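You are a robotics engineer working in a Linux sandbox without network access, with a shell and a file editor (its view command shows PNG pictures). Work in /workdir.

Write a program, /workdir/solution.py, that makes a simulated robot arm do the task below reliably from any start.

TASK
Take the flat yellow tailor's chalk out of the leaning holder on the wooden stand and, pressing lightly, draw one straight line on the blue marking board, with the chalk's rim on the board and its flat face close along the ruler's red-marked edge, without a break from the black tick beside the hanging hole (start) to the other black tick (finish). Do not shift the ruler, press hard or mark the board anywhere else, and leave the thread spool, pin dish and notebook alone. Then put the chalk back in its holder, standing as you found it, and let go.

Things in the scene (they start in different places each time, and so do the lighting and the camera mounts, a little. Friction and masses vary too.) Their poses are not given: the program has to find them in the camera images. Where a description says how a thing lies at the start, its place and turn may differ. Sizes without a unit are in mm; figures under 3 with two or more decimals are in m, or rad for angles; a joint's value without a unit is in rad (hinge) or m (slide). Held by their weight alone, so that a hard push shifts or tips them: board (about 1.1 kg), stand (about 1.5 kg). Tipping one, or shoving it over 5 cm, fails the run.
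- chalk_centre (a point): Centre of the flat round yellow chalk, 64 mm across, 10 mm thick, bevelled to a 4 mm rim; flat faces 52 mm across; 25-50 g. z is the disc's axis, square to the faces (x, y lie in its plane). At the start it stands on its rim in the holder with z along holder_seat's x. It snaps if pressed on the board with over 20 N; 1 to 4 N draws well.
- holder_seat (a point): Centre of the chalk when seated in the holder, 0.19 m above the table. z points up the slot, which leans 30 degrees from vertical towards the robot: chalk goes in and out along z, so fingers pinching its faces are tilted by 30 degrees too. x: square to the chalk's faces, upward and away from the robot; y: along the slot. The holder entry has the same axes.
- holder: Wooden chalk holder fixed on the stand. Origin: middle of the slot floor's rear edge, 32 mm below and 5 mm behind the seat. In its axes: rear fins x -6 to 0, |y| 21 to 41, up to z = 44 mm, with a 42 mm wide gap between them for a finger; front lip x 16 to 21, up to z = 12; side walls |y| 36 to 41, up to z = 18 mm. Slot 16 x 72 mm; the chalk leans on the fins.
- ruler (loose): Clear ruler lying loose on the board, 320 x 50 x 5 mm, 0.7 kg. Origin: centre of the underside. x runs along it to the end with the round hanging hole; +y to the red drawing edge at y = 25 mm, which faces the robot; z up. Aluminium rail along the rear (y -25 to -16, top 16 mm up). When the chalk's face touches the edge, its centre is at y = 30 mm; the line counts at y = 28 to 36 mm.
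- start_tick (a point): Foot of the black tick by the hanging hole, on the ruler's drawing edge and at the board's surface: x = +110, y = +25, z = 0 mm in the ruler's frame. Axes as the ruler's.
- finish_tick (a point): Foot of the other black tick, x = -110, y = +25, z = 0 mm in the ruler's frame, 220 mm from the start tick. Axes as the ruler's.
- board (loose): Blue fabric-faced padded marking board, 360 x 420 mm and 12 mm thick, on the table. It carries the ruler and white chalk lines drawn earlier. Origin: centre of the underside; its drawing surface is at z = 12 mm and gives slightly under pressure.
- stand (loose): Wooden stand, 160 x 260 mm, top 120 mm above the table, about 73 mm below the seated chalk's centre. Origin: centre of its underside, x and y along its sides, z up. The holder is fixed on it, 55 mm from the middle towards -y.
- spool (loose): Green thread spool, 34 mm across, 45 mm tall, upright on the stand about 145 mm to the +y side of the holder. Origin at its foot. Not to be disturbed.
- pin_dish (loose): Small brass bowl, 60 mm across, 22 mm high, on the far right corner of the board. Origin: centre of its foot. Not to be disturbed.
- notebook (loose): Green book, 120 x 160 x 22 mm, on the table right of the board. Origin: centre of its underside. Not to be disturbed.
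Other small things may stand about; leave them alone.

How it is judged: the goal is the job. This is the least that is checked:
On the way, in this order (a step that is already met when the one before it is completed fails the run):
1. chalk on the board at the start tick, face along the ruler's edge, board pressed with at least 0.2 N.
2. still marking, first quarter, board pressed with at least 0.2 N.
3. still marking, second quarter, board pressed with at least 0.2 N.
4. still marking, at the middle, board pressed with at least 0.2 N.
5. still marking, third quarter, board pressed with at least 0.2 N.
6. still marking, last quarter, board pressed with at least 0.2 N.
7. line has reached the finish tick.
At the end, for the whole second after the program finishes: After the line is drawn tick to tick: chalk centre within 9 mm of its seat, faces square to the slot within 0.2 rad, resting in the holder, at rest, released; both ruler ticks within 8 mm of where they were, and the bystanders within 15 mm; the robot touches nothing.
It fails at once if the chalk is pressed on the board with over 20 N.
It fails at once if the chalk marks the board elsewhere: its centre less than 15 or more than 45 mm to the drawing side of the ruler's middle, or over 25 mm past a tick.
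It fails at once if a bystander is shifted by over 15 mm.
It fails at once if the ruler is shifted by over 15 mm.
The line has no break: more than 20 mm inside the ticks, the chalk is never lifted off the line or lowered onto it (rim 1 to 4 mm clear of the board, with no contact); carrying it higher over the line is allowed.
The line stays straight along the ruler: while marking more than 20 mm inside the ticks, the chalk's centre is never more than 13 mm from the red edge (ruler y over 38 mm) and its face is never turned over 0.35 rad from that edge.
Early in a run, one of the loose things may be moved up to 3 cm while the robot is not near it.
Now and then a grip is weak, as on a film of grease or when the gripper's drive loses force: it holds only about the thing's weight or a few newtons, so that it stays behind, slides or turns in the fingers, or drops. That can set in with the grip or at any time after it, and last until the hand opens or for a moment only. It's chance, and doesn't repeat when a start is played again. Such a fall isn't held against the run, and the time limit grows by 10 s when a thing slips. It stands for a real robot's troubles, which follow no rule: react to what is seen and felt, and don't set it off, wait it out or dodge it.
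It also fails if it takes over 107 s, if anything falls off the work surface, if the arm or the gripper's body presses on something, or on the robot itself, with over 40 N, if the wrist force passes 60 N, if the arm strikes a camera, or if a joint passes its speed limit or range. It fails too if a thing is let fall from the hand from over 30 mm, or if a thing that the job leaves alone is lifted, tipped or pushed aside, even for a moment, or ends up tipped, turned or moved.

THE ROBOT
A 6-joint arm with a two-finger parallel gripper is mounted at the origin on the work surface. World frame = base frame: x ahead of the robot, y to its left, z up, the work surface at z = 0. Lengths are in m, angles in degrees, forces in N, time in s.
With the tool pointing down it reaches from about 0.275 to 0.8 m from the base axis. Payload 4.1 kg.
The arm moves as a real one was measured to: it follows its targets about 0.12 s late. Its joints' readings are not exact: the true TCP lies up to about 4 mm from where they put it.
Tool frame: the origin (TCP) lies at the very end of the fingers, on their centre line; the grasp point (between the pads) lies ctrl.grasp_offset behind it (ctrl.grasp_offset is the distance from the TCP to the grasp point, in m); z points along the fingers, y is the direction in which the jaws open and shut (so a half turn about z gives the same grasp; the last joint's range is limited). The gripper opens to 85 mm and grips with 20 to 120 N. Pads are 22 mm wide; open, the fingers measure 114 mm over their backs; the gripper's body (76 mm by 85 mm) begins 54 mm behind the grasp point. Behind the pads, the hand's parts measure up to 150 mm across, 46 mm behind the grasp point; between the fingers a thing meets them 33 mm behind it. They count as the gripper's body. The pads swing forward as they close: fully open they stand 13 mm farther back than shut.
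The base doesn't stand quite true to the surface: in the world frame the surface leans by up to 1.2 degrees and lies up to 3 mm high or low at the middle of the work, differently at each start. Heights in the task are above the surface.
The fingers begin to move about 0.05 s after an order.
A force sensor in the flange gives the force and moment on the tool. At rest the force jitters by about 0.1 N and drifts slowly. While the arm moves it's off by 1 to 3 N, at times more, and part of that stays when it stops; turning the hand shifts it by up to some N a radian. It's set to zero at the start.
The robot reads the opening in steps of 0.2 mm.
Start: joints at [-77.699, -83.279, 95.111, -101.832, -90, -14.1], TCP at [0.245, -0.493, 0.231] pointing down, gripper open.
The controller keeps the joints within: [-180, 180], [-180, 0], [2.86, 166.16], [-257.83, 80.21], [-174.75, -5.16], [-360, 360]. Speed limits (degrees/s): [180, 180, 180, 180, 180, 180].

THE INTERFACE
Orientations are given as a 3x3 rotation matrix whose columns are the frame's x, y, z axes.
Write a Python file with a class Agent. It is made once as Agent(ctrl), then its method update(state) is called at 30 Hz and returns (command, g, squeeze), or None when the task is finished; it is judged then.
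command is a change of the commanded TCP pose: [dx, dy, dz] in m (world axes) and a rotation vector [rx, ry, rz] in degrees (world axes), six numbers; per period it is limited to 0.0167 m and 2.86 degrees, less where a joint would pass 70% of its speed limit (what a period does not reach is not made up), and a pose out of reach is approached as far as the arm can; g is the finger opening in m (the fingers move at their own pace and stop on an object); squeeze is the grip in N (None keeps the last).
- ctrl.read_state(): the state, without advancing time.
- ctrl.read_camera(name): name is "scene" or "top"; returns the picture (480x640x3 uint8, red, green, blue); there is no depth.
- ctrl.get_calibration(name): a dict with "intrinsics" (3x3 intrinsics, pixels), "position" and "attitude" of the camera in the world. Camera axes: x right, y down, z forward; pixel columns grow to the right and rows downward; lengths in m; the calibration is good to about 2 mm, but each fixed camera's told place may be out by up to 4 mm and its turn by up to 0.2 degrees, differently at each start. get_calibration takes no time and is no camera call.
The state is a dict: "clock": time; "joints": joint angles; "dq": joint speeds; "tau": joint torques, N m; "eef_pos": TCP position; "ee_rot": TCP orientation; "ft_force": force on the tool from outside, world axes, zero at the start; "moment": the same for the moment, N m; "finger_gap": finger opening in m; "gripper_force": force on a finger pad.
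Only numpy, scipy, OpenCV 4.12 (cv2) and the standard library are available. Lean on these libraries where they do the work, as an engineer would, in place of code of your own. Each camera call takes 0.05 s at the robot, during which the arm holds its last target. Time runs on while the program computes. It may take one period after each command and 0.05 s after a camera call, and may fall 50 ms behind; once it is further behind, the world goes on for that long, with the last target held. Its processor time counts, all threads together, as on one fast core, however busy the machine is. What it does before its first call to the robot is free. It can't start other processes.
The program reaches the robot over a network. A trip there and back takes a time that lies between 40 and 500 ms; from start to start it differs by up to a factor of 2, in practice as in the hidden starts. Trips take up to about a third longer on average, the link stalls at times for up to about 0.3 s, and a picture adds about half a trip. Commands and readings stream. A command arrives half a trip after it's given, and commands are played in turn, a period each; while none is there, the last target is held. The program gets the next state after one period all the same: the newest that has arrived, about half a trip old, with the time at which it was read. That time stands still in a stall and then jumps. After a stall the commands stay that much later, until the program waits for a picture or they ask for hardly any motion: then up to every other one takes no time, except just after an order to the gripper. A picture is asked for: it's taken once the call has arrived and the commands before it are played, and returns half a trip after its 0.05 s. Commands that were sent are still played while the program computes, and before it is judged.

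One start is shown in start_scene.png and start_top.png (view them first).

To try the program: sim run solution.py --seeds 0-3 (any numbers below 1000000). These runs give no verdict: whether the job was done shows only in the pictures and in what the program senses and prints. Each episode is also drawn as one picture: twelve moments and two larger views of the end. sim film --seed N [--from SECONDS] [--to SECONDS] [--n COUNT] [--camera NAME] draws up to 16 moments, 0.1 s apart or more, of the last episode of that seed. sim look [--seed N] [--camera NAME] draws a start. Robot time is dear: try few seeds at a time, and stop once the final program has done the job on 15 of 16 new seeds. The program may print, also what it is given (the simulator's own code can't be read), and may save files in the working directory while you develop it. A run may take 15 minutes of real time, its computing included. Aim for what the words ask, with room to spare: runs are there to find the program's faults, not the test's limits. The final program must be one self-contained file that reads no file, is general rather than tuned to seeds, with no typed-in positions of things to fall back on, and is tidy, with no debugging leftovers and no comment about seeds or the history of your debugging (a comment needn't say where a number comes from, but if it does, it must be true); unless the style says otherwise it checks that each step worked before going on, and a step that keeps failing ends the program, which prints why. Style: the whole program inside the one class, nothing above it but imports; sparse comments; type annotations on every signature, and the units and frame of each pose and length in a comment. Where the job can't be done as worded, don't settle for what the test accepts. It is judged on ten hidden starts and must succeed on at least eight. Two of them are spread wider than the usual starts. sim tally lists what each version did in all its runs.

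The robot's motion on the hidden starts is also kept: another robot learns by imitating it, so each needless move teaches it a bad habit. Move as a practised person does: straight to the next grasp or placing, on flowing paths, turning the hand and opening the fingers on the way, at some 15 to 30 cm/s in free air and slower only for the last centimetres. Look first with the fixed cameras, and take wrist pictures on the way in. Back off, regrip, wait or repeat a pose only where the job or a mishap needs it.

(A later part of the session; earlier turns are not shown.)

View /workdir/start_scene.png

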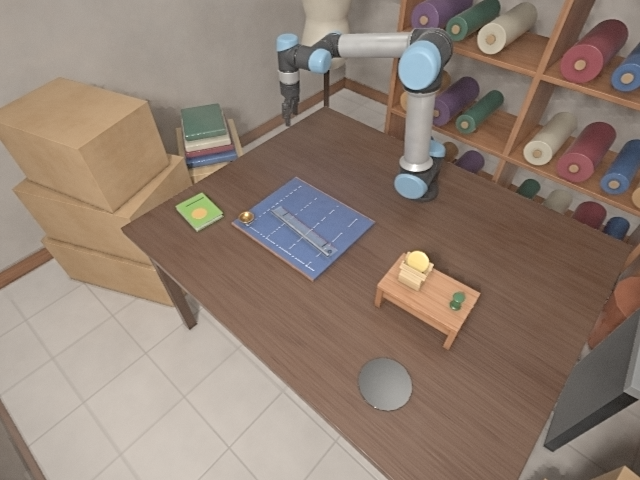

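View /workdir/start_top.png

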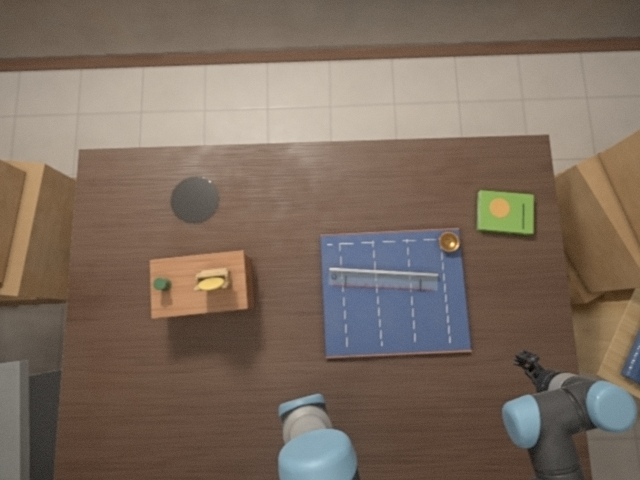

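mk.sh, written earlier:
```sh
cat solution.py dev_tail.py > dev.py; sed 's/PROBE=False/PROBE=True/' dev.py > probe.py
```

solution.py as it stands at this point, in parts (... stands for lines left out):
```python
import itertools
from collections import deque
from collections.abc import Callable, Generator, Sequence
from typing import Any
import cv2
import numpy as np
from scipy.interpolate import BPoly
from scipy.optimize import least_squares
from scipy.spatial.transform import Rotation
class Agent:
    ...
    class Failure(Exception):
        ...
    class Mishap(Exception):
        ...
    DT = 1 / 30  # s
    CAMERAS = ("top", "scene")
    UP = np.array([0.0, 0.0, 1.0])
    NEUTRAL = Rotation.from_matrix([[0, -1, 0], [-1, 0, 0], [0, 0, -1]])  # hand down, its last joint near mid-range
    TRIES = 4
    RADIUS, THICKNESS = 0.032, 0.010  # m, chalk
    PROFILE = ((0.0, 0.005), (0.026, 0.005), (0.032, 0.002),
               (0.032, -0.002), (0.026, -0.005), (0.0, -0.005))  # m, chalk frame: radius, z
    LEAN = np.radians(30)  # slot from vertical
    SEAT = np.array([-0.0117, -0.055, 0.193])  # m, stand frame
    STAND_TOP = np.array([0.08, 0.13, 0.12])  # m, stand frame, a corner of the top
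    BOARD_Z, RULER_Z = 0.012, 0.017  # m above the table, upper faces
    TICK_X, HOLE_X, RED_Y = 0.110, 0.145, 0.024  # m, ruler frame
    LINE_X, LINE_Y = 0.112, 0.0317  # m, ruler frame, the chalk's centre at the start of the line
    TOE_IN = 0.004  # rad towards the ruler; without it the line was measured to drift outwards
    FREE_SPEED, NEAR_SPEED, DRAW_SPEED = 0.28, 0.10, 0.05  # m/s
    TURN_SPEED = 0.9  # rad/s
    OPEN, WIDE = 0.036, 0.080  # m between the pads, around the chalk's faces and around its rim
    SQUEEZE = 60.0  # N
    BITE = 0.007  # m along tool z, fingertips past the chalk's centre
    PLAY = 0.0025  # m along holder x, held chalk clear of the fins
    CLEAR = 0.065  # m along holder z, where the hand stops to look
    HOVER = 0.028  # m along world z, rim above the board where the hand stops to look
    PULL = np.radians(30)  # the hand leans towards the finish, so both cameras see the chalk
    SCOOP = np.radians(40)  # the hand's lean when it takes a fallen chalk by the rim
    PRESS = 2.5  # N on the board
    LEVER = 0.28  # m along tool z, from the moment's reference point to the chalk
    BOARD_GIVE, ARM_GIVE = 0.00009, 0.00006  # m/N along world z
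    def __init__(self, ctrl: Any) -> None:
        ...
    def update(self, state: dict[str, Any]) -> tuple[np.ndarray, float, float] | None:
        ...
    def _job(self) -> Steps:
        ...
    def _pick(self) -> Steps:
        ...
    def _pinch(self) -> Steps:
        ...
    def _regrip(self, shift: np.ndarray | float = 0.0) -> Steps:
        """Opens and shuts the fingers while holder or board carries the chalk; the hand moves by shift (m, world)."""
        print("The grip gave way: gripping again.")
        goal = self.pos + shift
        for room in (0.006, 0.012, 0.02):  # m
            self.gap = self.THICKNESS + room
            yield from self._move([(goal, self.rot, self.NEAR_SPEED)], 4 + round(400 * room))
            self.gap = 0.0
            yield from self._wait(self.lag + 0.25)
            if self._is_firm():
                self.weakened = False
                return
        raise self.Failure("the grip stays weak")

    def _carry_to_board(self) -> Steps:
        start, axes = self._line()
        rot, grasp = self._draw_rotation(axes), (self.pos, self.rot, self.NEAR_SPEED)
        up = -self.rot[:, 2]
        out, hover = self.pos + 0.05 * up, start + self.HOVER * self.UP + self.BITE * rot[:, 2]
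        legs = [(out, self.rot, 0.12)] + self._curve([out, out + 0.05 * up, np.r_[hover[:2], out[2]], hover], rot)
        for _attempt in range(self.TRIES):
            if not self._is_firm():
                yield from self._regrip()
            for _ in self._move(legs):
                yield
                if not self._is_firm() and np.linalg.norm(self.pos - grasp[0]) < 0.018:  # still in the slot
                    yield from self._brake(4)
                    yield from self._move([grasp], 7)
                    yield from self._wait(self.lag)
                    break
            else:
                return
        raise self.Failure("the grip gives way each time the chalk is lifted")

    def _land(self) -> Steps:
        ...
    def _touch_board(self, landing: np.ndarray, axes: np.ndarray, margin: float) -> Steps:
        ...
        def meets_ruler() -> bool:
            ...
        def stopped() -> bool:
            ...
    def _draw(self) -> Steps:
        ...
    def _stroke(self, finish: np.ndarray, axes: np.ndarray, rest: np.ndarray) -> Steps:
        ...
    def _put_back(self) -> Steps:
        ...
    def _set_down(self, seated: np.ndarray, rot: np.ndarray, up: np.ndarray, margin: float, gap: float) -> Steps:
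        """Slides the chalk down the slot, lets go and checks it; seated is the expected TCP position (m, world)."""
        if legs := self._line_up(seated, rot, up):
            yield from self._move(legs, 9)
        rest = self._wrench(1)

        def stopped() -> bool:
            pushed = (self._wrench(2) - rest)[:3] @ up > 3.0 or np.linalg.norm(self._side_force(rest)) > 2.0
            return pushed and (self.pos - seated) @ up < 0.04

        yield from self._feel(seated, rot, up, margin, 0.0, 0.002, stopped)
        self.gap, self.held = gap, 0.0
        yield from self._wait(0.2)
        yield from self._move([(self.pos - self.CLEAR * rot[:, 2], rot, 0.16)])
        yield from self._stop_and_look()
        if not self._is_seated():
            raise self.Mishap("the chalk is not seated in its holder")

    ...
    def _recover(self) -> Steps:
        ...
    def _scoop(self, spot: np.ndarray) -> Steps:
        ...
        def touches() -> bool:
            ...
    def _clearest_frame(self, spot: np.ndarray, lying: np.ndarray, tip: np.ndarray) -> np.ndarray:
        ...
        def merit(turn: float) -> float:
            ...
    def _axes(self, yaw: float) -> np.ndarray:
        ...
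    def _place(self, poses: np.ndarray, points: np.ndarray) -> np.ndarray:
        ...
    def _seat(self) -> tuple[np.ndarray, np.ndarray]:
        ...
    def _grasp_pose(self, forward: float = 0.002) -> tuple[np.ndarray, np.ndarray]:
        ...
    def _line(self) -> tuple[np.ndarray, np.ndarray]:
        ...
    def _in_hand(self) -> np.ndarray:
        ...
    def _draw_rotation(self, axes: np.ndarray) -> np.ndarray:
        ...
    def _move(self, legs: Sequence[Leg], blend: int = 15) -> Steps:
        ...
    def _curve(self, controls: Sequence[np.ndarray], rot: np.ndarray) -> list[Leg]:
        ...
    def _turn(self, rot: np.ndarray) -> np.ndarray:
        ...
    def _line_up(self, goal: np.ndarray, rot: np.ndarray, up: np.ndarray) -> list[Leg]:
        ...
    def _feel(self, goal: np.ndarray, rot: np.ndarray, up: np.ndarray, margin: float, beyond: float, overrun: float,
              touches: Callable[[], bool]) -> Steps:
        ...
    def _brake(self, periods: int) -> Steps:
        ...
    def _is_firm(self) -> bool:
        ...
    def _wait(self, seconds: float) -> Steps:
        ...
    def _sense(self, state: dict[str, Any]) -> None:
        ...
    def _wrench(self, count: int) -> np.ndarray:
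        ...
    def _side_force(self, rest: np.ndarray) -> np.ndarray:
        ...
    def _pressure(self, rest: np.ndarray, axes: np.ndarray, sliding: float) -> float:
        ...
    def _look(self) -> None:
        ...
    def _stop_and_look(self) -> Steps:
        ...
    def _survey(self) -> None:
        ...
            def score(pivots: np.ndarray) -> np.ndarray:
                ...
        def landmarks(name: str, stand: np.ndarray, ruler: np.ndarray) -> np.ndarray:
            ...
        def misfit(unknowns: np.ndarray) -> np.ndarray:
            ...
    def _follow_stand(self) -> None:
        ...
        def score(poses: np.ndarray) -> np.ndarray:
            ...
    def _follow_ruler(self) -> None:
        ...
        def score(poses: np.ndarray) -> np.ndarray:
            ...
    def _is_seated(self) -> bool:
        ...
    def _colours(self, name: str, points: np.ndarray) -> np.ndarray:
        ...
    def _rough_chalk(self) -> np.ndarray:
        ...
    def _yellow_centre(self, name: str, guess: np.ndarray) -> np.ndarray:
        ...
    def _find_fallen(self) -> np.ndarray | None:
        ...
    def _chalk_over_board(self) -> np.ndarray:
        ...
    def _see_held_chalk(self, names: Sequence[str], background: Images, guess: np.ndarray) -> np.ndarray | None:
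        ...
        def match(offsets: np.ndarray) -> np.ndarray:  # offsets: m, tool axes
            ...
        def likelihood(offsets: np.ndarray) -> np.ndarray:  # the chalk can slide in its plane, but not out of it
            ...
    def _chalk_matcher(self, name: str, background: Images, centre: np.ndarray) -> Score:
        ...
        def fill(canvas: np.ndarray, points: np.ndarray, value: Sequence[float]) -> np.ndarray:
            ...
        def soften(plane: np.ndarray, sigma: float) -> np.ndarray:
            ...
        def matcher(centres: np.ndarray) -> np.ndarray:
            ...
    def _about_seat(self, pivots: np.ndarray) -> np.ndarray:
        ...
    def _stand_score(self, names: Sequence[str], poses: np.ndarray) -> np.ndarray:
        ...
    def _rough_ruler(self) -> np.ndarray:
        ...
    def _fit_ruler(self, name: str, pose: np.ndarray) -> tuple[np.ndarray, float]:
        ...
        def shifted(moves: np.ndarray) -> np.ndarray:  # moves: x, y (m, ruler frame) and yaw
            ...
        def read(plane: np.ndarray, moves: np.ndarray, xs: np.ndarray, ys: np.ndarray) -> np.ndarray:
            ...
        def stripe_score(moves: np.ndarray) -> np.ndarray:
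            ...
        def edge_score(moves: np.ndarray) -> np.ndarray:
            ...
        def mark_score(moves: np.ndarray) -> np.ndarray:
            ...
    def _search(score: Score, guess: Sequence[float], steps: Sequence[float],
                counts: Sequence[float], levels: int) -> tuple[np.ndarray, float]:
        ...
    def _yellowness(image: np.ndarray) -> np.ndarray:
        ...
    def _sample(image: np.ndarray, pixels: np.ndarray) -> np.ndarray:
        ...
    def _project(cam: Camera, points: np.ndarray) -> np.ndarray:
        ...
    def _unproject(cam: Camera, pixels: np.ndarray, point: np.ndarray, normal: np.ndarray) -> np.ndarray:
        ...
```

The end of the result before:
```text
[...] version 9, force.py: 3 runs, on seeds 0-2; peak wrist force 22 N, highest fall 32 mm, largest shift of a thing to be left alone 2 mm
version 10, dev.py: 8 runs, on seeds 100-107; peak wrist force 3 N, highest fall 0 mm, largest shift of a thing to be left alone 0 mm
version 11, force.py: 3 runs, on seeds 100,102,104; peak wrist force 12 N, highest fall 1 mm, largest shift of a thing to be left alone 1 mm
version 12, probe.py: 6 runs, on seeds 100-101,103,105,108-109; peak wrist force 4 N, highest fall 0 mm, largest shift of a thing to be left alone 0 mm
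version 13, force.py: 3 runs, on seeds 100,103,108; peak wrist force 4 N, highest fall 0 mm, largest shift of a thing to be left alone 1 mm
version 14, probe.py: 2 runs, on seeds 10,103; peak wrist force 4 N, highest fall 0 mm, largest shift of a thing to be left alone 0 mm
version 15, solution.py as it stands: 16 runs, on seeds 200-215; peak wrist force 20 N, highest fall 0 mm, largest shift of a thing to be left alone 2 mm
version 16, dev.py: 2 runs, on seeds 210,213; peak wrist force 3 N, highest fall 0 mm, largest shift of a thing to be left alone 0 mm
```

```bash
cd /workdir && cat > t18.py <<'E'
import pickle,glob,numpy as np
np.set_printoptions(suppress=True,precision=1,linewidth=200)
fs=sorted(glob.glob('runs/*')+glob.glob('runs_old/*'))
d=pickle.load(open(sorted(glob.glob('runs/529550*'))[-1],'rb'))
L=[l for l in d['log']]
i=[k for k,l in enumerate(L) if l['tag']=='_pinch']
for l in L[i[-1]-22:i[-1]+6]: print('%.2f g %.1f gap %.1f f %.1f'%(l['clock'],l['g']*1e3,l['finger_gap']*1e3,l['gripper_force']))
for f in fs:
    try: L=pickle.load(open(f,'rb'))['log']
    except Exception as e: continue
    if not L or 'tag' not in L[0]: continue
    for k in range(1,len(L)):
        if L[k-1]['gripper_force']>45 and L[k]['gripper_force']<=45 and all(l['g']<.001 for l in L[max(k-20,0):k+1][-12:]) and L[k]['tag'] not in('_set_down',):
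            print(f,L[k]['tag'],'t %.1f'%L[k]['clock']); W=L[k-2:k+45:2]
            print('  f',np.array([l['gripper_force'] for l in W])); print('  gap',np.array([l['finger_gap']*1e3 for l in W])); print('  dz',np.array([(l['eef_pos'][2]-L[k-12]['eef_pos'][2])*1e3 for l in W])); print('  g',np.array([l['g']*1e3 for l in W]));break
E
python3 t18.py
```

```text
6.55 g 20.8 gap 26.6 f 0.0
6.58 g 20.0 gap 25.7 f 0.0
6.62 g 19.2 gap 25.0 f 0.0
6.65 g 18.4 gap 24.2 f 0.0
6.68 g 17.6 gap 23.3 f 0.0
6.72 g 16.8 gap 22.6 f 0.0
6.75 g 16.0 gap 21.7 f 0.0
6.78 g 15.2 gap 21.0 f 0.0
6.82 g 14.4 gap 20.1 f 0.0
6.84 g 13.6 gap 19.4 f 0.0
6.87 g 12.8 gap 18.9 f 0.0
6.92 g 12.0 gap 17.7 f 0.0
6.95 g 11.2 gap 17.0 f 0.0
6.98 g 10.4 gap 16.1 f 0.1
7.02 g 9.6 gap 15.4 f 0.1
7.05 g 8.8 gap 14.5 f 0.1
7.08 g 8.0 gap 13.8 f 0.1
7.11 g 7.2 gap 13.1 f 0.1
7.13 g 6.4 gap 12.4 f 0.0
7.18 g 5.6 gap 11.4 f 0.1
7.22 g 4.8 gap 10.5 f 0.1
7.23 g 4.0 gap 10.1 f 0.0
7.28 g 3.2 gap 9.6 f 34.5
7.31 g 0.0 gap 9.3 f 56.3
7.35 g 0.0 gap 9.3 f 58.3
7.38 g 0.0 gap 9.3 f 58.3
7.41 g 0.0 gap 9.3 f 58.3
7.42 g 0.0 gap 9.3 f 58.3
runs/121497_216472.pkl _carry_to_board t 9.3
  f [58.4 24.5  0.   0.   0.   0.   0.   0.   0.   0.   0.   0.   0.   0.   0.   0.   0.   0.   0.   0.   0.   0.   0.   0. ]
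  gap [ 9.1  9.8 15.8 15.9 13.7  3.9  0.   0.   0.   0.   4.7 12.1 24.5 32.9 34.  34.  34.  34.  34.  34.  34.  34.  34.  34. ]
  dz [ -18.6  -26.9  -33.8  -41.4  -47.8  -57.   -70.   -81.6  -94.4 -104.5 -121.5 -130.5 -141.9 -146.8 -149.1 -150.  -149.4 -148.3 -143.5 -137.7 -131.4 -123.3 -115.  -108.4]
  g [ 0.  0.  0.  0.  0. 34. 34. 34. 34. 34. 34. 34. 34. 34. 34. 34. 34. 34. 34. 34. 34. 34. 34. 34.]
runs/121497_216734.pkl _put_back t 21.4
  f [58.5  0.   0.   0.   0.2 58.6 58.6 58.6 39.5 29.4 23.6 23.5 23.5 23.5 23.5 23.5 23.5 23.5 23.4 23.4 23.4 23.4 23.4 23.4]
  gap [ 9.1 11.5 15.9 15.9 10.1  7.5  7.5  7.5  8.2  8.7  8.9  8.9  8.9  8.9  8.9  8.9  8.9  8.9  8.9  8.9  8.9  8.9  8.9  8.9]
  dz [  1.8   5.2   9.7  17.1  26.7  40.   53.4  66.   82.6  88.1 110.3 119.7 132.6 142.5 152.8 161.4 168.5 175.1 183.8 189.4 195.  200.8 205.1 209.7]
  g [0. 0. 0. 0. 0. 0. 0. 0. 0. 0. 0. 0. 0. 0. 0. 0. 0. 0. 0. 0. 0. 0. 0. 0.]
runs/490251_216472.pkl _carry_to_board t 8.8
  f [58.3 30.8 26.4 26.1 26.1 26.1 26.1 26.1 26.1 26.1 26.1 26.1 26.1 26.1 26.1 26.1 26.1 26.1 26.1 26.1 26.1 26.1 26.1 26.1]
  gap [9.3 9.6 9.6 9.6 9.6 9.6 9.6 9.6 9.6 9.6 9.6 9.6 9.6 9.6 9.6 9.6 9.6 9.6 9.6 9.6 9.6 9.6 9.6 9.6]
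  dz [14.8 19.6 26.4 37.4 43.5 45.7 52.6 55.2 57.  57.3 56.9 55.4 53.9 50.8 50.1 45.2 40.3 36.2 33.7 29.2 23.9 17.9 10.3  3.7]
  g [0. 0. 0. 0. 0. 0. 0. 0. 0. 0. 0. 0. 0. 0. 0. 0. 0. 0. 0. 0. 0. 0. 0. 0.]
runs/490251_216734.pkl _land t 12.1
  f [62.2  0.  59.2 59.2 59.2 59.2 59.2 59.2 59.2 59.2  0.   0.   0.   0.   0.   0.   0.   0.  60.7 60.7 60.7 44.2  3.   1.8]
  gap [ 9.1 12.6  5.4  5.4  5.4  5.4  5.4  5.4  5.4  5.4 14.7 15.9 15.9 15.9 15.9 15.9 15.9 11.2  9.1  9.1  9.1  9.3 10.  10. ]
  dz [ -62.5  -71.6  -86.4  -86.4  -86.4  -86.4  -86.4  -86.4  -86.4  -86.4  -87.6  -90.2  -95.6 -100.  -104.8 -110.2 -112.2 -113.9 -114.1 -114.1 -114.1 -114.1 -114.2 -114.3]
  g [ 0.  0.  0.  0.  0. 16. 16. 16. 16. 16. 16. 16.  0.  0.  0.  0.  0.  0.  0.  0.  0.  0. 22. 22.]
runs/627790_216472.pkl _stroke t 16.5
  f [58.6 20.  20.  20.  20.  20.  20.  20.   0.   0.   0.  58.4 58.4 58.4 58.4 58.4 58.4 58.4 58.4 58.4 58.4 58.5 58.6 58.6]
  gap [ 9.3  9.3  9.3  9.3  9.3  9.3  9.3 11.5 15.9 15.9 12.4  9.3  9.3  9.3  9.3  9.3  9.3  9.3  9.3  9.3  9.3  9.3  9.3  9.3]
  dz [-0.2 -0.2 -0.3 -0.3 -0.3 -0.4 -0.4 -0.5 -0.6 -0.6 -0.6 -0.5 -0.5 -0.5 -0.5 -0.5 -0.5 -0.5 -0.5 -0.5 -0.5 -0.6 -0.6 -0.7]
  g [ 0.  0.  0. 16. 16. 16.  0.  0.  0.  0.  0.  0.  0.  0.  0.  0.  0.  0.  0.  0.  0.  0.  0.  0.]
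runs/627790_216734.pkl _stop_and_look t 10.9
  f [58.3  0.   0.  61.8 61.8 61.8 61.8 61.8 61.8 36.8  0.   0.   0.   0.   0.  58.7 58.7 58.7 58.7 58.7 58.7 58.7 58.7 58.7]
  gap [ 9.3 10.7 15.8  8.7  8.7  8.7  8.7  8.7  8.7  9.3 15.2 15.9 15.9 15.9 12.4  9.1  9.1  9.1  9.1  9.1  9.1  9.1  9.1  9.1]
  dz [ -4.3  -7.7 -10.4 -17.1 -17.1 -17.1 -17.1 -17.1 -17.1 -17.1 -17.9 -20.1 -24.5 -27.1 -28.8 -29.1 -29.2 -29.2 -29.2 -29.2 -29.2 -29.2 -29.2 -29.2]
  g [ 0.  0.  0.  0.  0.  0. 16. 16. 16. 16.  0.  0.  0.  0.  0.  0.  0.  0.  0.  0.  0.  0.  0.  0.]
runs/720415_216514.pkl _carry_to_board t 8.1
  f [58.3  0.2  0.   0.   0.   0.   0.   0.   0.   0.   0.   0.   0.   0.   0.   0.   0.   0.   0.   0.   0.   0.   0.   0. ]
  gap [ 9.1 14.9 15.9 15.4  8.9  0.2  0.   0.   0.   9.6 34.  34.  34.  35.4 44.8 54.6 65.6 74.7 79.8 80.  80.  80.  80.  80. ]
  dz [30.6 38.  41.6 47.2 49.2 49.8 47.8 44.  40.  33.  22.  22.  22.  22.  22.1 22.6 24.5 27.8 31.9 37.8 43.9 49.6 52.  55.1]
  g [ 0.  0.  0.  0.  0. 34. 34. 34. 34. 34. 80. 80. 80. 80. 80. 80. 80. 80. 80. 80. 80. 80. 80. 80.]
runs/800831_216964.pkl _regrip t 17.7
  f [60.4 17.8  2.5  1.7  1.7  1.7  0.   0.   0.   0.   0.   0.  59.4 59.4 59.4 59.4 59.4 59.4 59.4 59.4 59.4 59.6 59.6 59.6]
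  gap [ 9.1  9.8 10.  10.  10.  10.  15.9 21.9 22.1 22.1 20.6 11.2  9.1  9.1  9.1  9.1  9.1  9.1  9.1  9.1  9.1  9.1  9.1  9.1]
  dz [ 0.   0.   0.  -0.   0.  -0.  -0.  -0.  -0.   0.   0.  -0.   0.   0.   0.   0.   0.   0.   0.   0.   0.  -0.  -0.1 -0.1]
  g [ 0.  0. 22. 22. 22. 22.  0.  0.  0.  0.  0.  0.  0.  0.  0.  0.  0.  0.  0.  0.  0.  0.  0.  0.]
runs/824464_216472.pkl _put_back t 21.5
  f [58.5  0.   0.   0.   0.   0.   0.   0.   0.   0.   0.   0.   0.   0.   0.   0.   0.   0.   0.   0.   0.   0.   0.   0. ]
  gap [ 9.1 10.5 15.9 15.9 10.1  0.9  0.   0.   0.   0.   4.7 34.  34.  34.  34.  34.  34.  34.  34.  34.  34.  34.  34.  34. ]
  dz [ 25.1  38.1  51.5  62.2  80.6  95.  110.1 122.5 132.4 142.3 151.4 170.4 170.4 170.3 170.3 170.4 170.5 171.2 174.  179.  185.5 197.9 207.5 214.2]
  g [ 0.  0.  0.  0.  0. 34. 34. 34. 34. 34. 34. 34. 34. 34. 34. 34. 34. 34. 34. 34. 34. 34. 34. 34.]
runs/937894_217246.pkl _brake t 7.5
  f [58.6 25.1  2.6  0.9  0.7  0.7  0.6  0.6  0.6  0.5  0.5  0.6  0.7  0.7  0.8  0.8  0.8  0.8  0.2  0.   0.   0.2 59.  59. ]
  gap [ 9.1  9.6 10.  10.  10.  10.  10.  10.  10.  10.  10.  10.  10.  10.  10.  10.  10.  10.  15.6 15.9 15.9 10.1  9.1  9.1]
  dz [-1.1 -1.1 -1.2 -1.2 -1.2 -1.1 -0.8  0.8  2.4  4.4  4.7  4.   2.   0.3 -0.7 -1.1 -1.2 -1.2 -1.2 -1.2 -1.2 -1.2 -1.2 -1.2]
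  g [ 0.  0.  0.  0.  0.  0.  0.  0.  0.  0.  0.  0.  0.  0. 16. 16. 16.  0.  0.  0.  0.  0.  0.  0.]
```

```bash
cd /workdir && cat > force_tail.py <<'E'

Dev=Agent
class Agent(Dev):
    fired=None
    def update(s,st):
        r=super().update(st)
        if r is None: 
            L=s.log; F=np.array([np.linalg.norm(l['ft_force']) for l in L]); k=F.argmax(); print('peak %.1f at %.1f in %s'%(F[k],L[k]['clock'],L[k]['tag'])); return r
        where,h,n=PLAN[s.id]
        if s.fired is None and s.held:
            d=np.linalg.norm(s.pos-s._grasp_pose(0.)[0])
            if where=='lift' and s.tag()=='_carry_to_board' and d>h or where=='in' and s.drawn and s.tag()=='_feel' and d<h:
                s.fired=n; print('inject t=%.1f'%st['clock'])
        if s.fired:
            s.fired-=1; return r[0],max(r[1],GAP),r[2]
        return r
GAP=.0104
PLAN={'529550':('lift',.0005,5),'048865':('lift',.006,4)}
E
cat dev.py force_tail.py > force.py; sim run force.py --seeds 213 | grep -v -e 'drawn,' -e printed
python3 - <<'E'
s=open('solution.py').read()
def rep(a,b):
    global s
    assert s.count(a)==1,a
    s=s.replace(a,b)
rep("""                    yield from self._brake(4)
                    yield from self._move([grasp], 7)
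                    yield from self._wait(self.lag)
""","""                    self.gap = self.THICKNESS  # slack, or a grip that comes back would jam the chalk on the floor
                    yield from self._brake(4)
                    yield from self._move([grasp], 7)
                    yield from self._regrip()
""")
rep("""        rest = self._wrench(1)

        def stopped() -> bool:
            pushed = (self._wrench(2) - rest)[:3] @ up > 3.0 or np.linalg.norm(self._side_force(rest)) > 2.0
            return pushed and (self.pos - seated) @ up < 0.04

        yield from self._feel(seated, rot, up, margin, 0.0, 0.002, stopped)
""","""        rest, self.weakened = self._wrench(1), False

        def touches() -> bool:
            pushed = (self._wrench(2) - rest)[:3] @ up > 3.0 or np.linalg.norm(self._side_force(rest)) > 2.0
            return pushed and (self.pos - seated) @ up < 0.04

        def stopped() -> bool:
            return self.weakened or touches()

        yield from self._feel(seated, rot, up, margin, 0.0, 0.002, stopped)
        if self.weakened:  # the chalk may have slid forward, so it may meet the floor early
            yield from self._feel(seated, rot, up, 0.025, 0.0, 0.002, touches)
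""")
open('solution.py','w').write(s)
E
awk 'length>120' solution.py
```

```text
seed 213: ran (30.95 s, 0.52 s of it while the program computed)
  peaks (forces smoothed over 0.04 s; joint_speed as a share of its limit): {'wrist_N': 2.8, 'joint_speed': 0.29}
    id 529550
    lag 0.45 seat [531.9 254.2 191.7] yaw 8.7 ruler [ 618.8 -184.2   84.6] table [-0.4  1.4 -3.5]
    pinch shift -0.5 peak 0.3 N end 0.1
    inject t=7.4
    The grip gave way: gripping again.
    in hand [ -2.5   1.  -13.6]
    feel t=13.8 True margin 3.5 err 4.1 mm, 2.2 s
    stroke 5.7 s  N(M) 1.8..2.6 mean 2.3  Fz 1.4..2.9 mean 2.3 side -0.0..0.8 slope -0.0033 seen 0.0033
    The line is drawn with 1.6 to 2.5 N.
    slip [ 0.4  0.  -3.2]
    feel t=25.3 False margin 2.0 err 1.1 mm, 2.5 s
    Done: the chalk is back in its holder.
    WEAK 7.8-8.6 min 0
    peak 6.2 at 19.7 in _stroke
1 run
```

```bash
cd /workdir && python3 - <<'E'
import pickle,glob,numpy as np
L=pickle.load(open(sorted(glob.glob('runs/529550*'))[-1],'rb'))['log']
z=[l for l in L if l['clock']>7.3][0]['eef_pos'][2]
for l in [l for l in L if 7.3<l['clock']<11.3][::2]: print('%.2f %s g %.1f gap %.1f f %.1f z %.1f cmd %.1f F %.1f'%(l['clock'],l['tag'],l['g']*1e3,l['finger_gap']*1e3,l['gripper_force'],(l['eef_pos'][2]-z)*1e3,(l['cmd'][2]-z)*1e3,np.linalg.norm(l['ft_force'])))
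E
```

```text
7.31 _carry_to_board g 0.0 gap 9.3 f 56.3 z 0.0 cmd -0.1 F 1.5
7.38 _carry_to_board g 0.0 gap 9.3 f 58.3 z -0.1 cmd 0.2 F 1.7
7.42 _carry_to_board g 0.0 gap 9.3 f 58.3 z -0.1 cmd 1.3 F 1.7
7.52 _carry_to_board g 0.0 gap 9.3 f 58.3 z -0.1 cmd 4.0 F 1.8
7.58 _carry_to_board g 0.0 gap 9.3 f 58.3 z -0.1 cmd 8.3 F 1.9
7.65 _brake g 0.0 gap 10.1 f 0.1 z 0.1 cmd 13.0 F 2.8
7.72 _brake g 0.0 gap 10.3 f 0.1 z 0.9 cmd 15.1 F 3.0
7.78 _carry_to_board g 0.0 gap 10.3 f 0.1 z 2.8 cmd 15.0 F 3.3
7.85 _carry_to_board g 0.0 gap 9.1 f 60.6 z 6.2 cmd 13.4 F 3.5
7.92 _carry_to_board g 0.0 gap 9.1 f 60.6 z 10.4 cmd 9.2 F 3.0
7.97 _carry_to_board g 0.0 gap 9.1 f 60.6 z 12.9 cmd 4.0 F 2.4
8.03 _carry_to_board g 0.0 gap 9.1 f 60.6 z 14.4 cmd 0.7 F 2.4
8.12 _carry_to_board g 0.0 gap 9.8 f 12.5 z 13.8 cmd -0.1 F 2.6
8.18 _carry_to_board g 0.0 gap 9.8 f 11.2 z 11.4 cmd -0.1 F 2.7
8.25 _carry_to_board g 0.0 gap 9.8 f 11.1 z 6.7 cmd -0.1 F 2.9
8.32 _carry_to_board g 0.0 gap 9.8 f 11.1 z 2.9 cmd -0.1 F 2.2
8.38 _carry_to_board g 0.0 gap 9.8 f 11.1 z 1.0 cmd -0.1 F 1.3
8.45 _carry_to_board g 0.0 gap 9.8 f 11.1 z 0.2 cmd -0.1 F 1.7
8.52 _carry_to_board g 0.0 gap 9.8 f 11.1 z -0.0 cmd -0.1 F 1.7
8.58 _carry_to_board g 0.0 gap 9.8 f 11.1 z -0.1 cmd -0.1 F 1.3
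8.65 _regrip g 16.0 gap 9.8 f 11.1 z -0.1 cmd -0.1 F 1.7
8.71 _regrip g 16.0 gap 9.8 f 11.1 z -0.1 cmd -0.1 F 1.6
8.78 _regrip g 16.0 gap 9.8 f 11.1 z -0.1 cmd -0.1 F 1.7
8.84 _regrip g 0.0 gap 9.8 f 11.1 z -0.1 cmd -0.1 F 1.6
8.92 _regrip g 0.0 gap 15.6 f 0.1 z -0.1 cmd -0.1 F 1.6
8.97 _regrip g 0.0 gap 15.9 f 0.0 z -0.1 cmd -0.1 F 1.8
9.05 _regrip g 0.0 gap 15.9 f 0.0 z -0.1 cmd -0.1 F 1.8
9.11 _regrip g 0.0 gap 10.1 f 0.3 z -0.2 cmd -0.1 F 2.0
9.17 _regrip g 0.0 gap 9.3 f 58.3 z -0.1 cmd -0.1 F 1.8
9.25 _regrip g 0.0 gap 9.3 f 58.3 z -0.1 cmd -0.1 F 1.8
9.32 _regrip g 0.0 gap 9.3 f 58.4 z -0.1 cmd -0.1 F 1.4
9.38 _regrip g 0.0 gap 9.6 f 31.2 z -0.1 cmd -0.1 F 1.8
9.44 _regrip g 0.0 gap 10.0 f 5.5 z -0.1 cmd -0.1 F 2.0
9.51 _regrip g 0.0 gap 10.0 f 3.9 z -0.2 cmd -0.1 F 1.9
9.57 _regrip g 22.0 gap 10.0 f 3.8 z -0.1 cmd -0.1 F 1.9
9.65 _regrip g 22.0 gap 10.0 f 3.8 z -0.1 cmd -0.1 F 1.8
9.72 _regrip g 22.0 gap 10.0 f 3.8 z -0.1 cmd -0.1 F 1.8
9.78 _regrip g 22.0 gap 12.2 f 0.0 z -0.1 cmd -0.1 F 2.1
9.85 _regrip g 0.0 gap 21.2 f 0.0 z -0.1 cmd -0.1 F 1.8
9.91 _regrip g 0.0 gap 22.1 f 0.0 z -0.1 cmd -0.1 F 2.2
9.98 _regrip g 0.0 gap 22.1 f 0.0 z -0.1 cmd -0.1 F 2.0
10.05 _regrip g 0.0 gap 22.1 f 0.0 z -0.1 cmd -0.1 F 1.9
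10.12 _regrip g 0.0 gap 14.9 f 0.3 z -0.1 cmd -0.1 F 1.8
10.18 _regrip g 0.0 gap 9.3 f 58.9 z -0.1 cmd -0.1 F 1.8
10.25 _regrip g 0.0 gap 9.3 f 58.9 z -0.1 cmd -0.1 F 1.8
10.31 _regrip g 0.0 gap 9.3 f 58.9 z -0.1 cmd -0.1 F 1.9
10.38 _regrip g 0.0 gap 9.3 f 58.9 z -0.1 cmd -0.1 F 1.9
10.45 _regrip g 0.0 gap 9.3 f 58.9 z -0.1 cmd -0.1 F 1.7
10.51 _regrip g 0.0 gap 9.3 f 58.9 z -0.1 cmd -0.1 F 1.6
10.57 _carry_to_board g 0.0 gap 9.3 f 58.9 z -0.1 cmd -0.0 F 1.9
10.65 _carry_to_board g 0.0 gap 9.3 f 58.9 z -0.1 cmd 0.6 F 1.8
10.72 _carry_to_board g 0.0 gap 9.3 f 58.9 z -0.1 cmd 2.4 F 1.7
10.78 _carry_to_board g 0.0 gap 9.3 f 58.9 z -0.1 cmd 5.9 F 1.9
10.84 _carry_to_board g 0.0 gap 9.3 f 58.8 z -0.1 cmd 11.0 F 2.2
10.92 _carry_to_board g 0.0 gap 9.3 f 58.8 z 0.3 cmd 17.3 F 2.4
10.97 _carry_to_board g 0.0 gap 9.3 f 58.8 z 1.4 cmd 24.1 F 2.8
11.04 _carry_to_board g 0.0 gap 9.3 f 58.8 z 3.9 cmd 31.1 F 3.4
11.12 _carry_to_board g 0.0 gap 9.3 f 58.8 z 8.5 cmd 37.9 F 3.8
11.18 _carry_to_board g 0.0 gap 9.3 f 58.8 z 14.0 cmd 44.3 F 2.8
11.25 _carry_to_board g 0.0 gap 9.3 f 58.8 z 20.5 cmd 49.9 F 3.4
```

```bash
cd /workdir && sim run force.py --seeds 210 | grep -v -e 'drawn,' -e printed
```

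```text
seed 210: ran (31.16 s, 0.38 s of it while the program computed)
  peaks (forces smoothed over 0.04 s; joint_speed as a share of its limit): {'wrist_N': 10.11, 'joint_speed': 0.29}
    id 048865
    lag 0.41 seat [541.4 195.3 191.2] yaw 12.7 ruler [ 632.1 -206.7   96.5] table [-0.9 -0.4 -5.1]
    pinch shift -1.1 peak 0.4 N end 0.1
    inject t=7.4
    in hand [-5.7 -2.3 -3.1]
    feel t=10.5 True margin 8.5 err 4.1 mm, 4.7 s
    stroke 5.9 s  N(M) 2.1..2.9 mean 2.5  Fz 2.0..3.1 mean 2.5 side -0.1..0.1 slope 0.0085 seen 0.0050
    The line is drawn with 1.9 to 2.8 N.
    slip [-0.5  0.   8.9]
    feel t=24.9 True margin 5.5 err 1.9 mm, 2.9 s
    Done: the chalk is back in its holder.
    WEAK 7.7-7.9 min 0
    peak 12.1 at 28.0 in _set_down
1 run
```

```bash
cd /workdir && sed -i 's/for room in (0.006, 0.012, 0.02):  # m/for room in (0.006, 0.009, 0.012, 0.02):  # m/' solution.py && sh mk.sh && sed -i "s/^PLAN=.*/PLAN={'529550':('lift',.0005,6),'048865':('in',.05,4)}/" force_tail.py && cat dev.py force_tail.py > force.py; sim run force.py --seeds 210,213 | grep -v -e 'drawn,' -e printed
```

```text
seed 210: ran (27.55 s, 0.34 s of it while the program computed)
  peaks (forces smoothed over 0.04 s; joint_speed as a share of its limit): {'wrist_N': 10.01, 'joint_speed': 0.29}
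    id 048865
    lag 0.41 seat [541.4 195.3 191.2] yaw 12.7 ruler [ 632.1 -206.7   96.5] table [-0.9 -0.4 -5.1]
    pinch shift -1.1 peak 0.4 N end 0.1
    in hand [ -6.1  -1.6 -12.5]
    feel t=10.5 True margin 3.5 err 3.0 mm, 2.7 s
    stroke 5.8 s  N(M) 2.0..2.9 mean 2.5  Fz 1.8..3.1 mean 2.4 side -0.1..0.1 slope 0.0084 seen 0.0050
    The line is drawn with 1.8 to 2.8 N.
    slip [ 0.  -0.  -1.8]
    inject t=23.2
    feel t=22.9 True margin 2.0 err 54.5 mm, 0.6 s
    feel t=23.5 True margin 25.0 err 23.3 mm, 0.8 s
    Done: the chalk is back in its holder.
    WEAK 23.5-23.6 min 0
    peak 11.8 at 24.5 in _set_down
seed 213: ran (30.5 s, 0.55 s of it while the program computed)
  peaks (forces smoothed over 0.04 s; joint_speed as a share of its limit): {'wrist_N': 2.73, 'joint_speed': 0.29}
    id 529550
    lag 0.45 seat [531.9 254.2 191.7] yaw 8.7 ruler [ 618.8 -184.2   84.6] table [-0.4  1.4 -3.5]
    pinch shift -0.2 peak 0.3 N end 0.1
    inject t=7.3
    The grip gave way: gripping again.
    in hand [ -2.    0.8 -13.6]
    feel t=13.0 True margin 3.5 err 3.9 mm, 2.4 s
    stroke 5.7 s  N(M) 1.9..2.6 mean 2.3  Fz 1.8..3.1 mean 2.5 side -0.0..0.7 slope -0.0032 seen 0.0033
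    The line is drawn with 1.6 to 2.5 N.
    slip [ 0.4  0.  -3.1]
    feel t=24.8 False margin 2.0 err 1.2 mm, 2.5 s
    Done: the chalk is back in its holder.
    peak 6.2 at 19.7 in _stroke
2 run
```

```bash
cd /workdir && python3 - <<'E'
import ast
t=ast.parse(open('solution.py').read())
print([type(n).__name__ for n in t.body])
for n in ast.walk(t):
    if isinstance(n,ast.FunctionDef) and (n.returns is None or any(a.annotation is None and a.arg!='self' for a in n.args.args)): print('missing',n.name)
E
awk 'length>120' solution.py; md5sum solution.py; sim run solution.py --seeds 216-223 | grep -v -e printed
```

```text
['Import', 'ImportFrom', 'ImportFrom', 'ImportFrom', 'Import', 'Import', 'ImportFrom', 'ImportFrom', 'ImportFrom', 'ClassDef']
29f6529360e92b548cf4e3dbe480d618  solution.py
seed 216: ran (27.32 s, 0.19 s of it while the program computed)
  peaks (forces smoothed over 0.04 s; joint_speed as a share of its limit): {'wrist_N': 2.93, 'joint_speed': 0.38}
    The line is drawn with 1.9 to 2.8 N.
    Done: the chalk is back in its holder.
seed 217: ran (29.91 s, 0.31 s of it while the program computed)
  peaks (forces smoothed over 0.04 s; joint_speed as a share of its limit): {'wrist_N': 3.23, 'joint_speed': 0.28}
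    The line is drawn with 2.1 to 2.9 N.
    Done: the chalk is back in its holder.
seed 218: ran (30.38 s, 0.25 s of it while the program computed)
  peaks (forces smoothed over 0.04 s; joint_speed as a share of its limit): {'wrist_N': 2.72, 'joint_speed': 0.33}
    The line is drawn with 2.0 to 2.6 N.
    Done: the chalk is back in its holder.
seed 219: ran (29.95 s, 0.35 s of it while the program computed)
  peaks (forces smoothed over 0.04 s; joint_speed as a share of its limit): {'wrist_N': 2.96, 'joint_speed': 0.38}
    The line is drawn with 1.8 to 2.6 N.
    Done: the chalk is back in its holder.
seed 220: ran (31.52 s, 0.28 s of it while the program computed)
  peaks (forces smoothed over 0.04 s; joint_speed as a share of its limit): {'wrist_N': 3.37, 'joint_speed': 0.36}
    The line is drawn with 2.1 to 3.3 N.
    Done: the chalk is back in its holder.
seed 221: ran (31.13 s, 0.52 s of it while the program computed)
  peaks (forces smoothed over 0.04 s; joint_speed as a share of its limit): {'wrist_N': 2.91, 'joint_speed': 0.26}
    The grip gave way: gripping again.
    The line is drawn with 2.0 to 2.9 N.
    Done: the chalk is back in its holder.
seed 222: ran (31.22 s, 0.21 s of it while the program computed)
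  peaks (forces smoothed over 0.04 s; joint_speed as a share of its limit): {'wrist_N': 2.88, 'joint_speed': 0.35}
    The line is drawn with 1.8 to 2.7 N.
    Done: the chalk is back in its holder.
seed 223: ran (30.73 s, 0.38 s of it while the program computed)
  peaks (forces smoothed over 0.04 s; joint_speed as a share of its limit): {'wrist_N': 2.82, 'joint_speed': 0.32}
    The line is drawn with 1.7 to 2.7 N.
    Done: the chalk is back in its holder.
seed 216 drawn, picture: /workdir/pics/film_98_216.png
seed 217 drawn, picture: /workdir/pics/film_98_217.png
seed 218 drawn, picture: /workdir/pics/film_98_218.png
seed 219 drawn, picture: /workdir/pics/film_98_219.png
seed 220 drawn, picture: /workdir/pics/film_98_220.png
seed 221 drawn, picture: /workdir/pics/film_98_221.png
seed 222 drawn, picture: /workdir/pics/film_98_222.png
seed 223 drawn, picture: /workdir/pics/film_98_223.png
8 run
```

```bash
cd /workdir && sim run solution.py --seeds 224-231 | grep -v -e printed
```

```text
seed 224: ran (30.22 s, 0.53 s of it while the program computed)
  peaks (forces smoothed over 0.04 s; joint_speed as a share of its limit): {'wrist_N': 3.02, 'joint_speed': 0.27}
    The line is drawn with 2.1 to 2.9 N.
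    Done: the chalk is back in its holder.
seed 225: ran (30.95 s, 0.41 s of it while the program computed)
  peaks (forces smoothed over 0.04 s; joint_speed as a share of its limit): {'wrist_N': 3.05, 'joint_speed': 0.4}
    The line is drawn with 1.9 to 2.8 N.
    Done: the chalk is back in its holder.
seed 226: ran (31.87 s, 0.35 s of it while the program computed)
  peaks (forces smoothed over 0.04 s; joint_speed as a share of its limit): {'wrist_N': 2.69, 'joint_speed': 0.31}
    The line is drawn with 1.6 to 2.4 N.
    Done: the chalk is back in its holder.
seed 227: ran (28.79 s, 0.13 s of it while the program computed)
  peaks (forces smoothed over 0.04 s; joint_speed as a share of its limit): {'wrist_N': 3.06, 'joint_speed': 0.34}
    The line is drawn with 2.0 to 2.9 N.
    Done: the chalk is back in its holder.
seed 228: ran (28.2 s, 0.28 s of it while the program computed)
  peaks (forces smoothed over 0.04 s; joint_speed as a share of its limit): {'wrist_N': 3.03, 'joint_speed': 0.32}
    The line is drawn with 1.9 to 2.7 N.
    Done: the chalk is back in its holder.
seed 229: ran (33.11 s, 0.62 s of it while the program computed)
  peaks (forces smoothed over 0.04 s; joint_speed as a share of its limit): {'wrist_N': 2.7, 'joint_speed': 0.36}
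    The line is drawn with 1.8 to 2.4 N.
    Done: the chalk is back in its holder.
seed 230: ran (30.69 s, 0.32 s of it while the program computed)
  peaks (forces smoothed over 0.04 s; joint_speed as a share of its limit): {'wrist_N': 2.93, 'joint_speed': 0.42}
    The line is drawn with 1.6 to 2.7 N.
    Done: the chalk is back in its holder.
seed 231: ran (28.11 s, 0.41 s of it while the program computed)
  peaks (forces smoothed over 0.04 s; joint_speed as a share of its limit): {'wrist_N': 2.31, 'joint_speed': 0.27}
    The line is drawn with 1.7 to 2.3 N.
    Done: the chalk is back in its holder.
seed 224 drawn, picture: /workdir/pics/film_106_224.png
seed 225 drawn, picture: /workdir/pics/film_106_225.png
seed 226 drawn, picture: /workdir/pics/film_106_226.png
seed 227 drawn, picture: /workdir/pics/film_106_227.png
seed 228 drawn, picture: /workdir/pics/film_106_228.png
seed 229 drawn, picture: /workdir/pics/film_106_229.png
seed 230 drawn, picture: /workdir/pics/film_106_230.png
seed 231 drawn, picture: /workdir/pics/film_106_231.png
8 run
```

```bash
cd /workdir && python3 - <<'E'
import cv2,glob,numpy as np
fs=sorted(glob.glob('pics/film_98_*')+glob.glob('pics/film_106_*'),key=lambda f:f[-7:])
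T=[]
for f in fs:
    im=cv2.imread(f); t=im[820:1070,740:1120].copy(); cv2.putText(t,f[-7:-4],(5,20),0,.7,(0,255,255),2); T.append(t)
cv2.imwrite('a.png',np.vstack([np.hstack(T[i:i+4]) for i in range(0,16,4)]))
T=[]
for f in fs:
    im=cv2.imread(f); t=np.hstack([im[285:395,690:800],im[285:395,990:1100]]); t=cv2.resize(t,None,fx=1.7,fy=1.7,interpolation=cv2.INTER_CUBIC); cv2.putText(t,f[-7:-4],(5,20),0,.7,(0,255,255),2); T.append(t)
cv2.imwrite('b.png',np.vstack([np.hstack(T[i:i+4]) for i in range(0,16,4)]))
E
sim tally | tail -7; md5sum solution.py
```

View /workdir/a.png

View /workdir/b.png

```text
version 13, force.py: 3 runs, on seeds 100,103,108; peak wrist force 4 N, highest fall 0 mm, largest shift of a thing to be left alone 1 mm
version 14, probe.py: 2 runs, on seeds 10,103; peak wrist force 4 N, highest fall 0 mm, largest shift of a thing to be left alone 0 mm
version 15, solution.py: 16 runs, on seeds 200-215; peak wrist force 20 N, highest fall 0 mm, largest shift of a thing to be left alone 2 mm
version 16, dev.py: 2 runs, on seeds 210,213; peak wrist force 3 N, highest fall 0 mm, largest shift of a thing to be left alone 0 mm
version 17, force.py: 2 runs, on seeds 210,213; peak wrist force 10 N, highest fall 0 mm, largest shift of a thing to be left alone 1 mm
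version 18, force.py: 2 runs, on seeds 210,213; peak wrist force 10 N, highest fall 0 mm, largest shift of a thing to be left alone 1 mm
version 19, solution.py as it stands: 16 runs, on seeds 216-231; peak wrist force 3 N, highest fall 0 mm, largest shift of a thing to be left alone 0 mm
29f6529360e92b548cf4e3dbe480d618  solution.py
```

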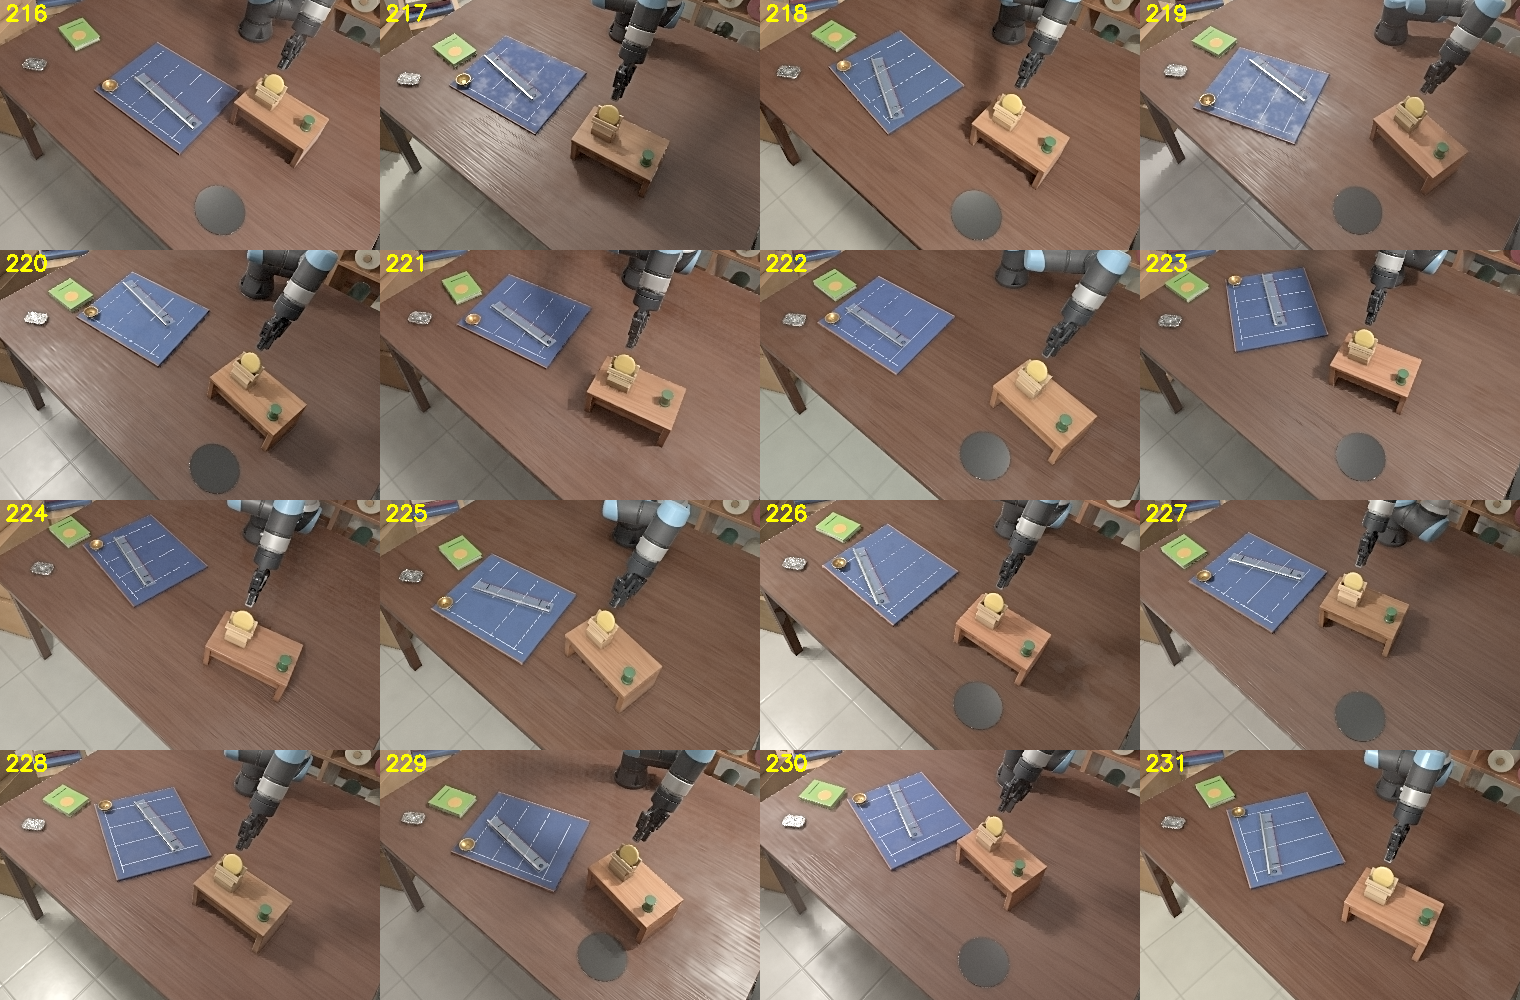

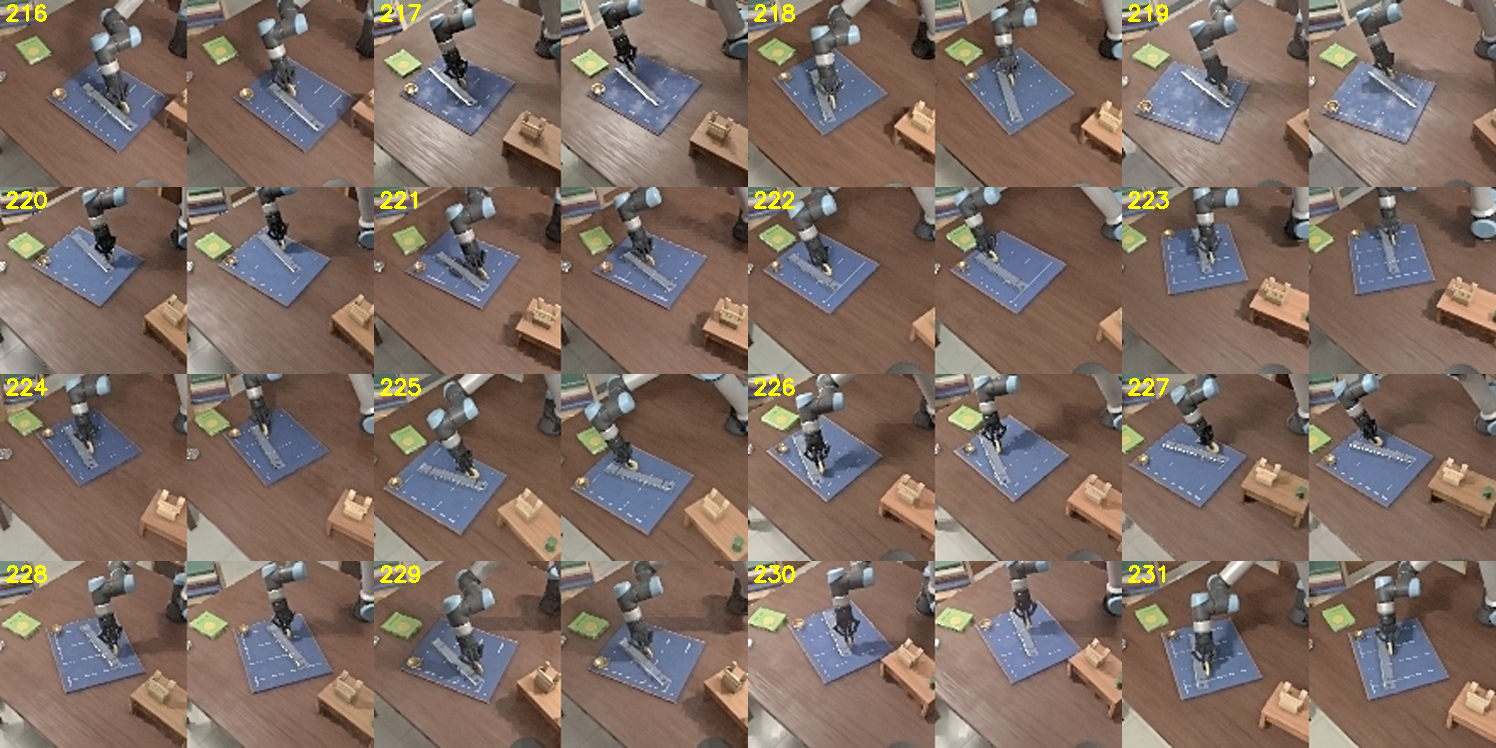

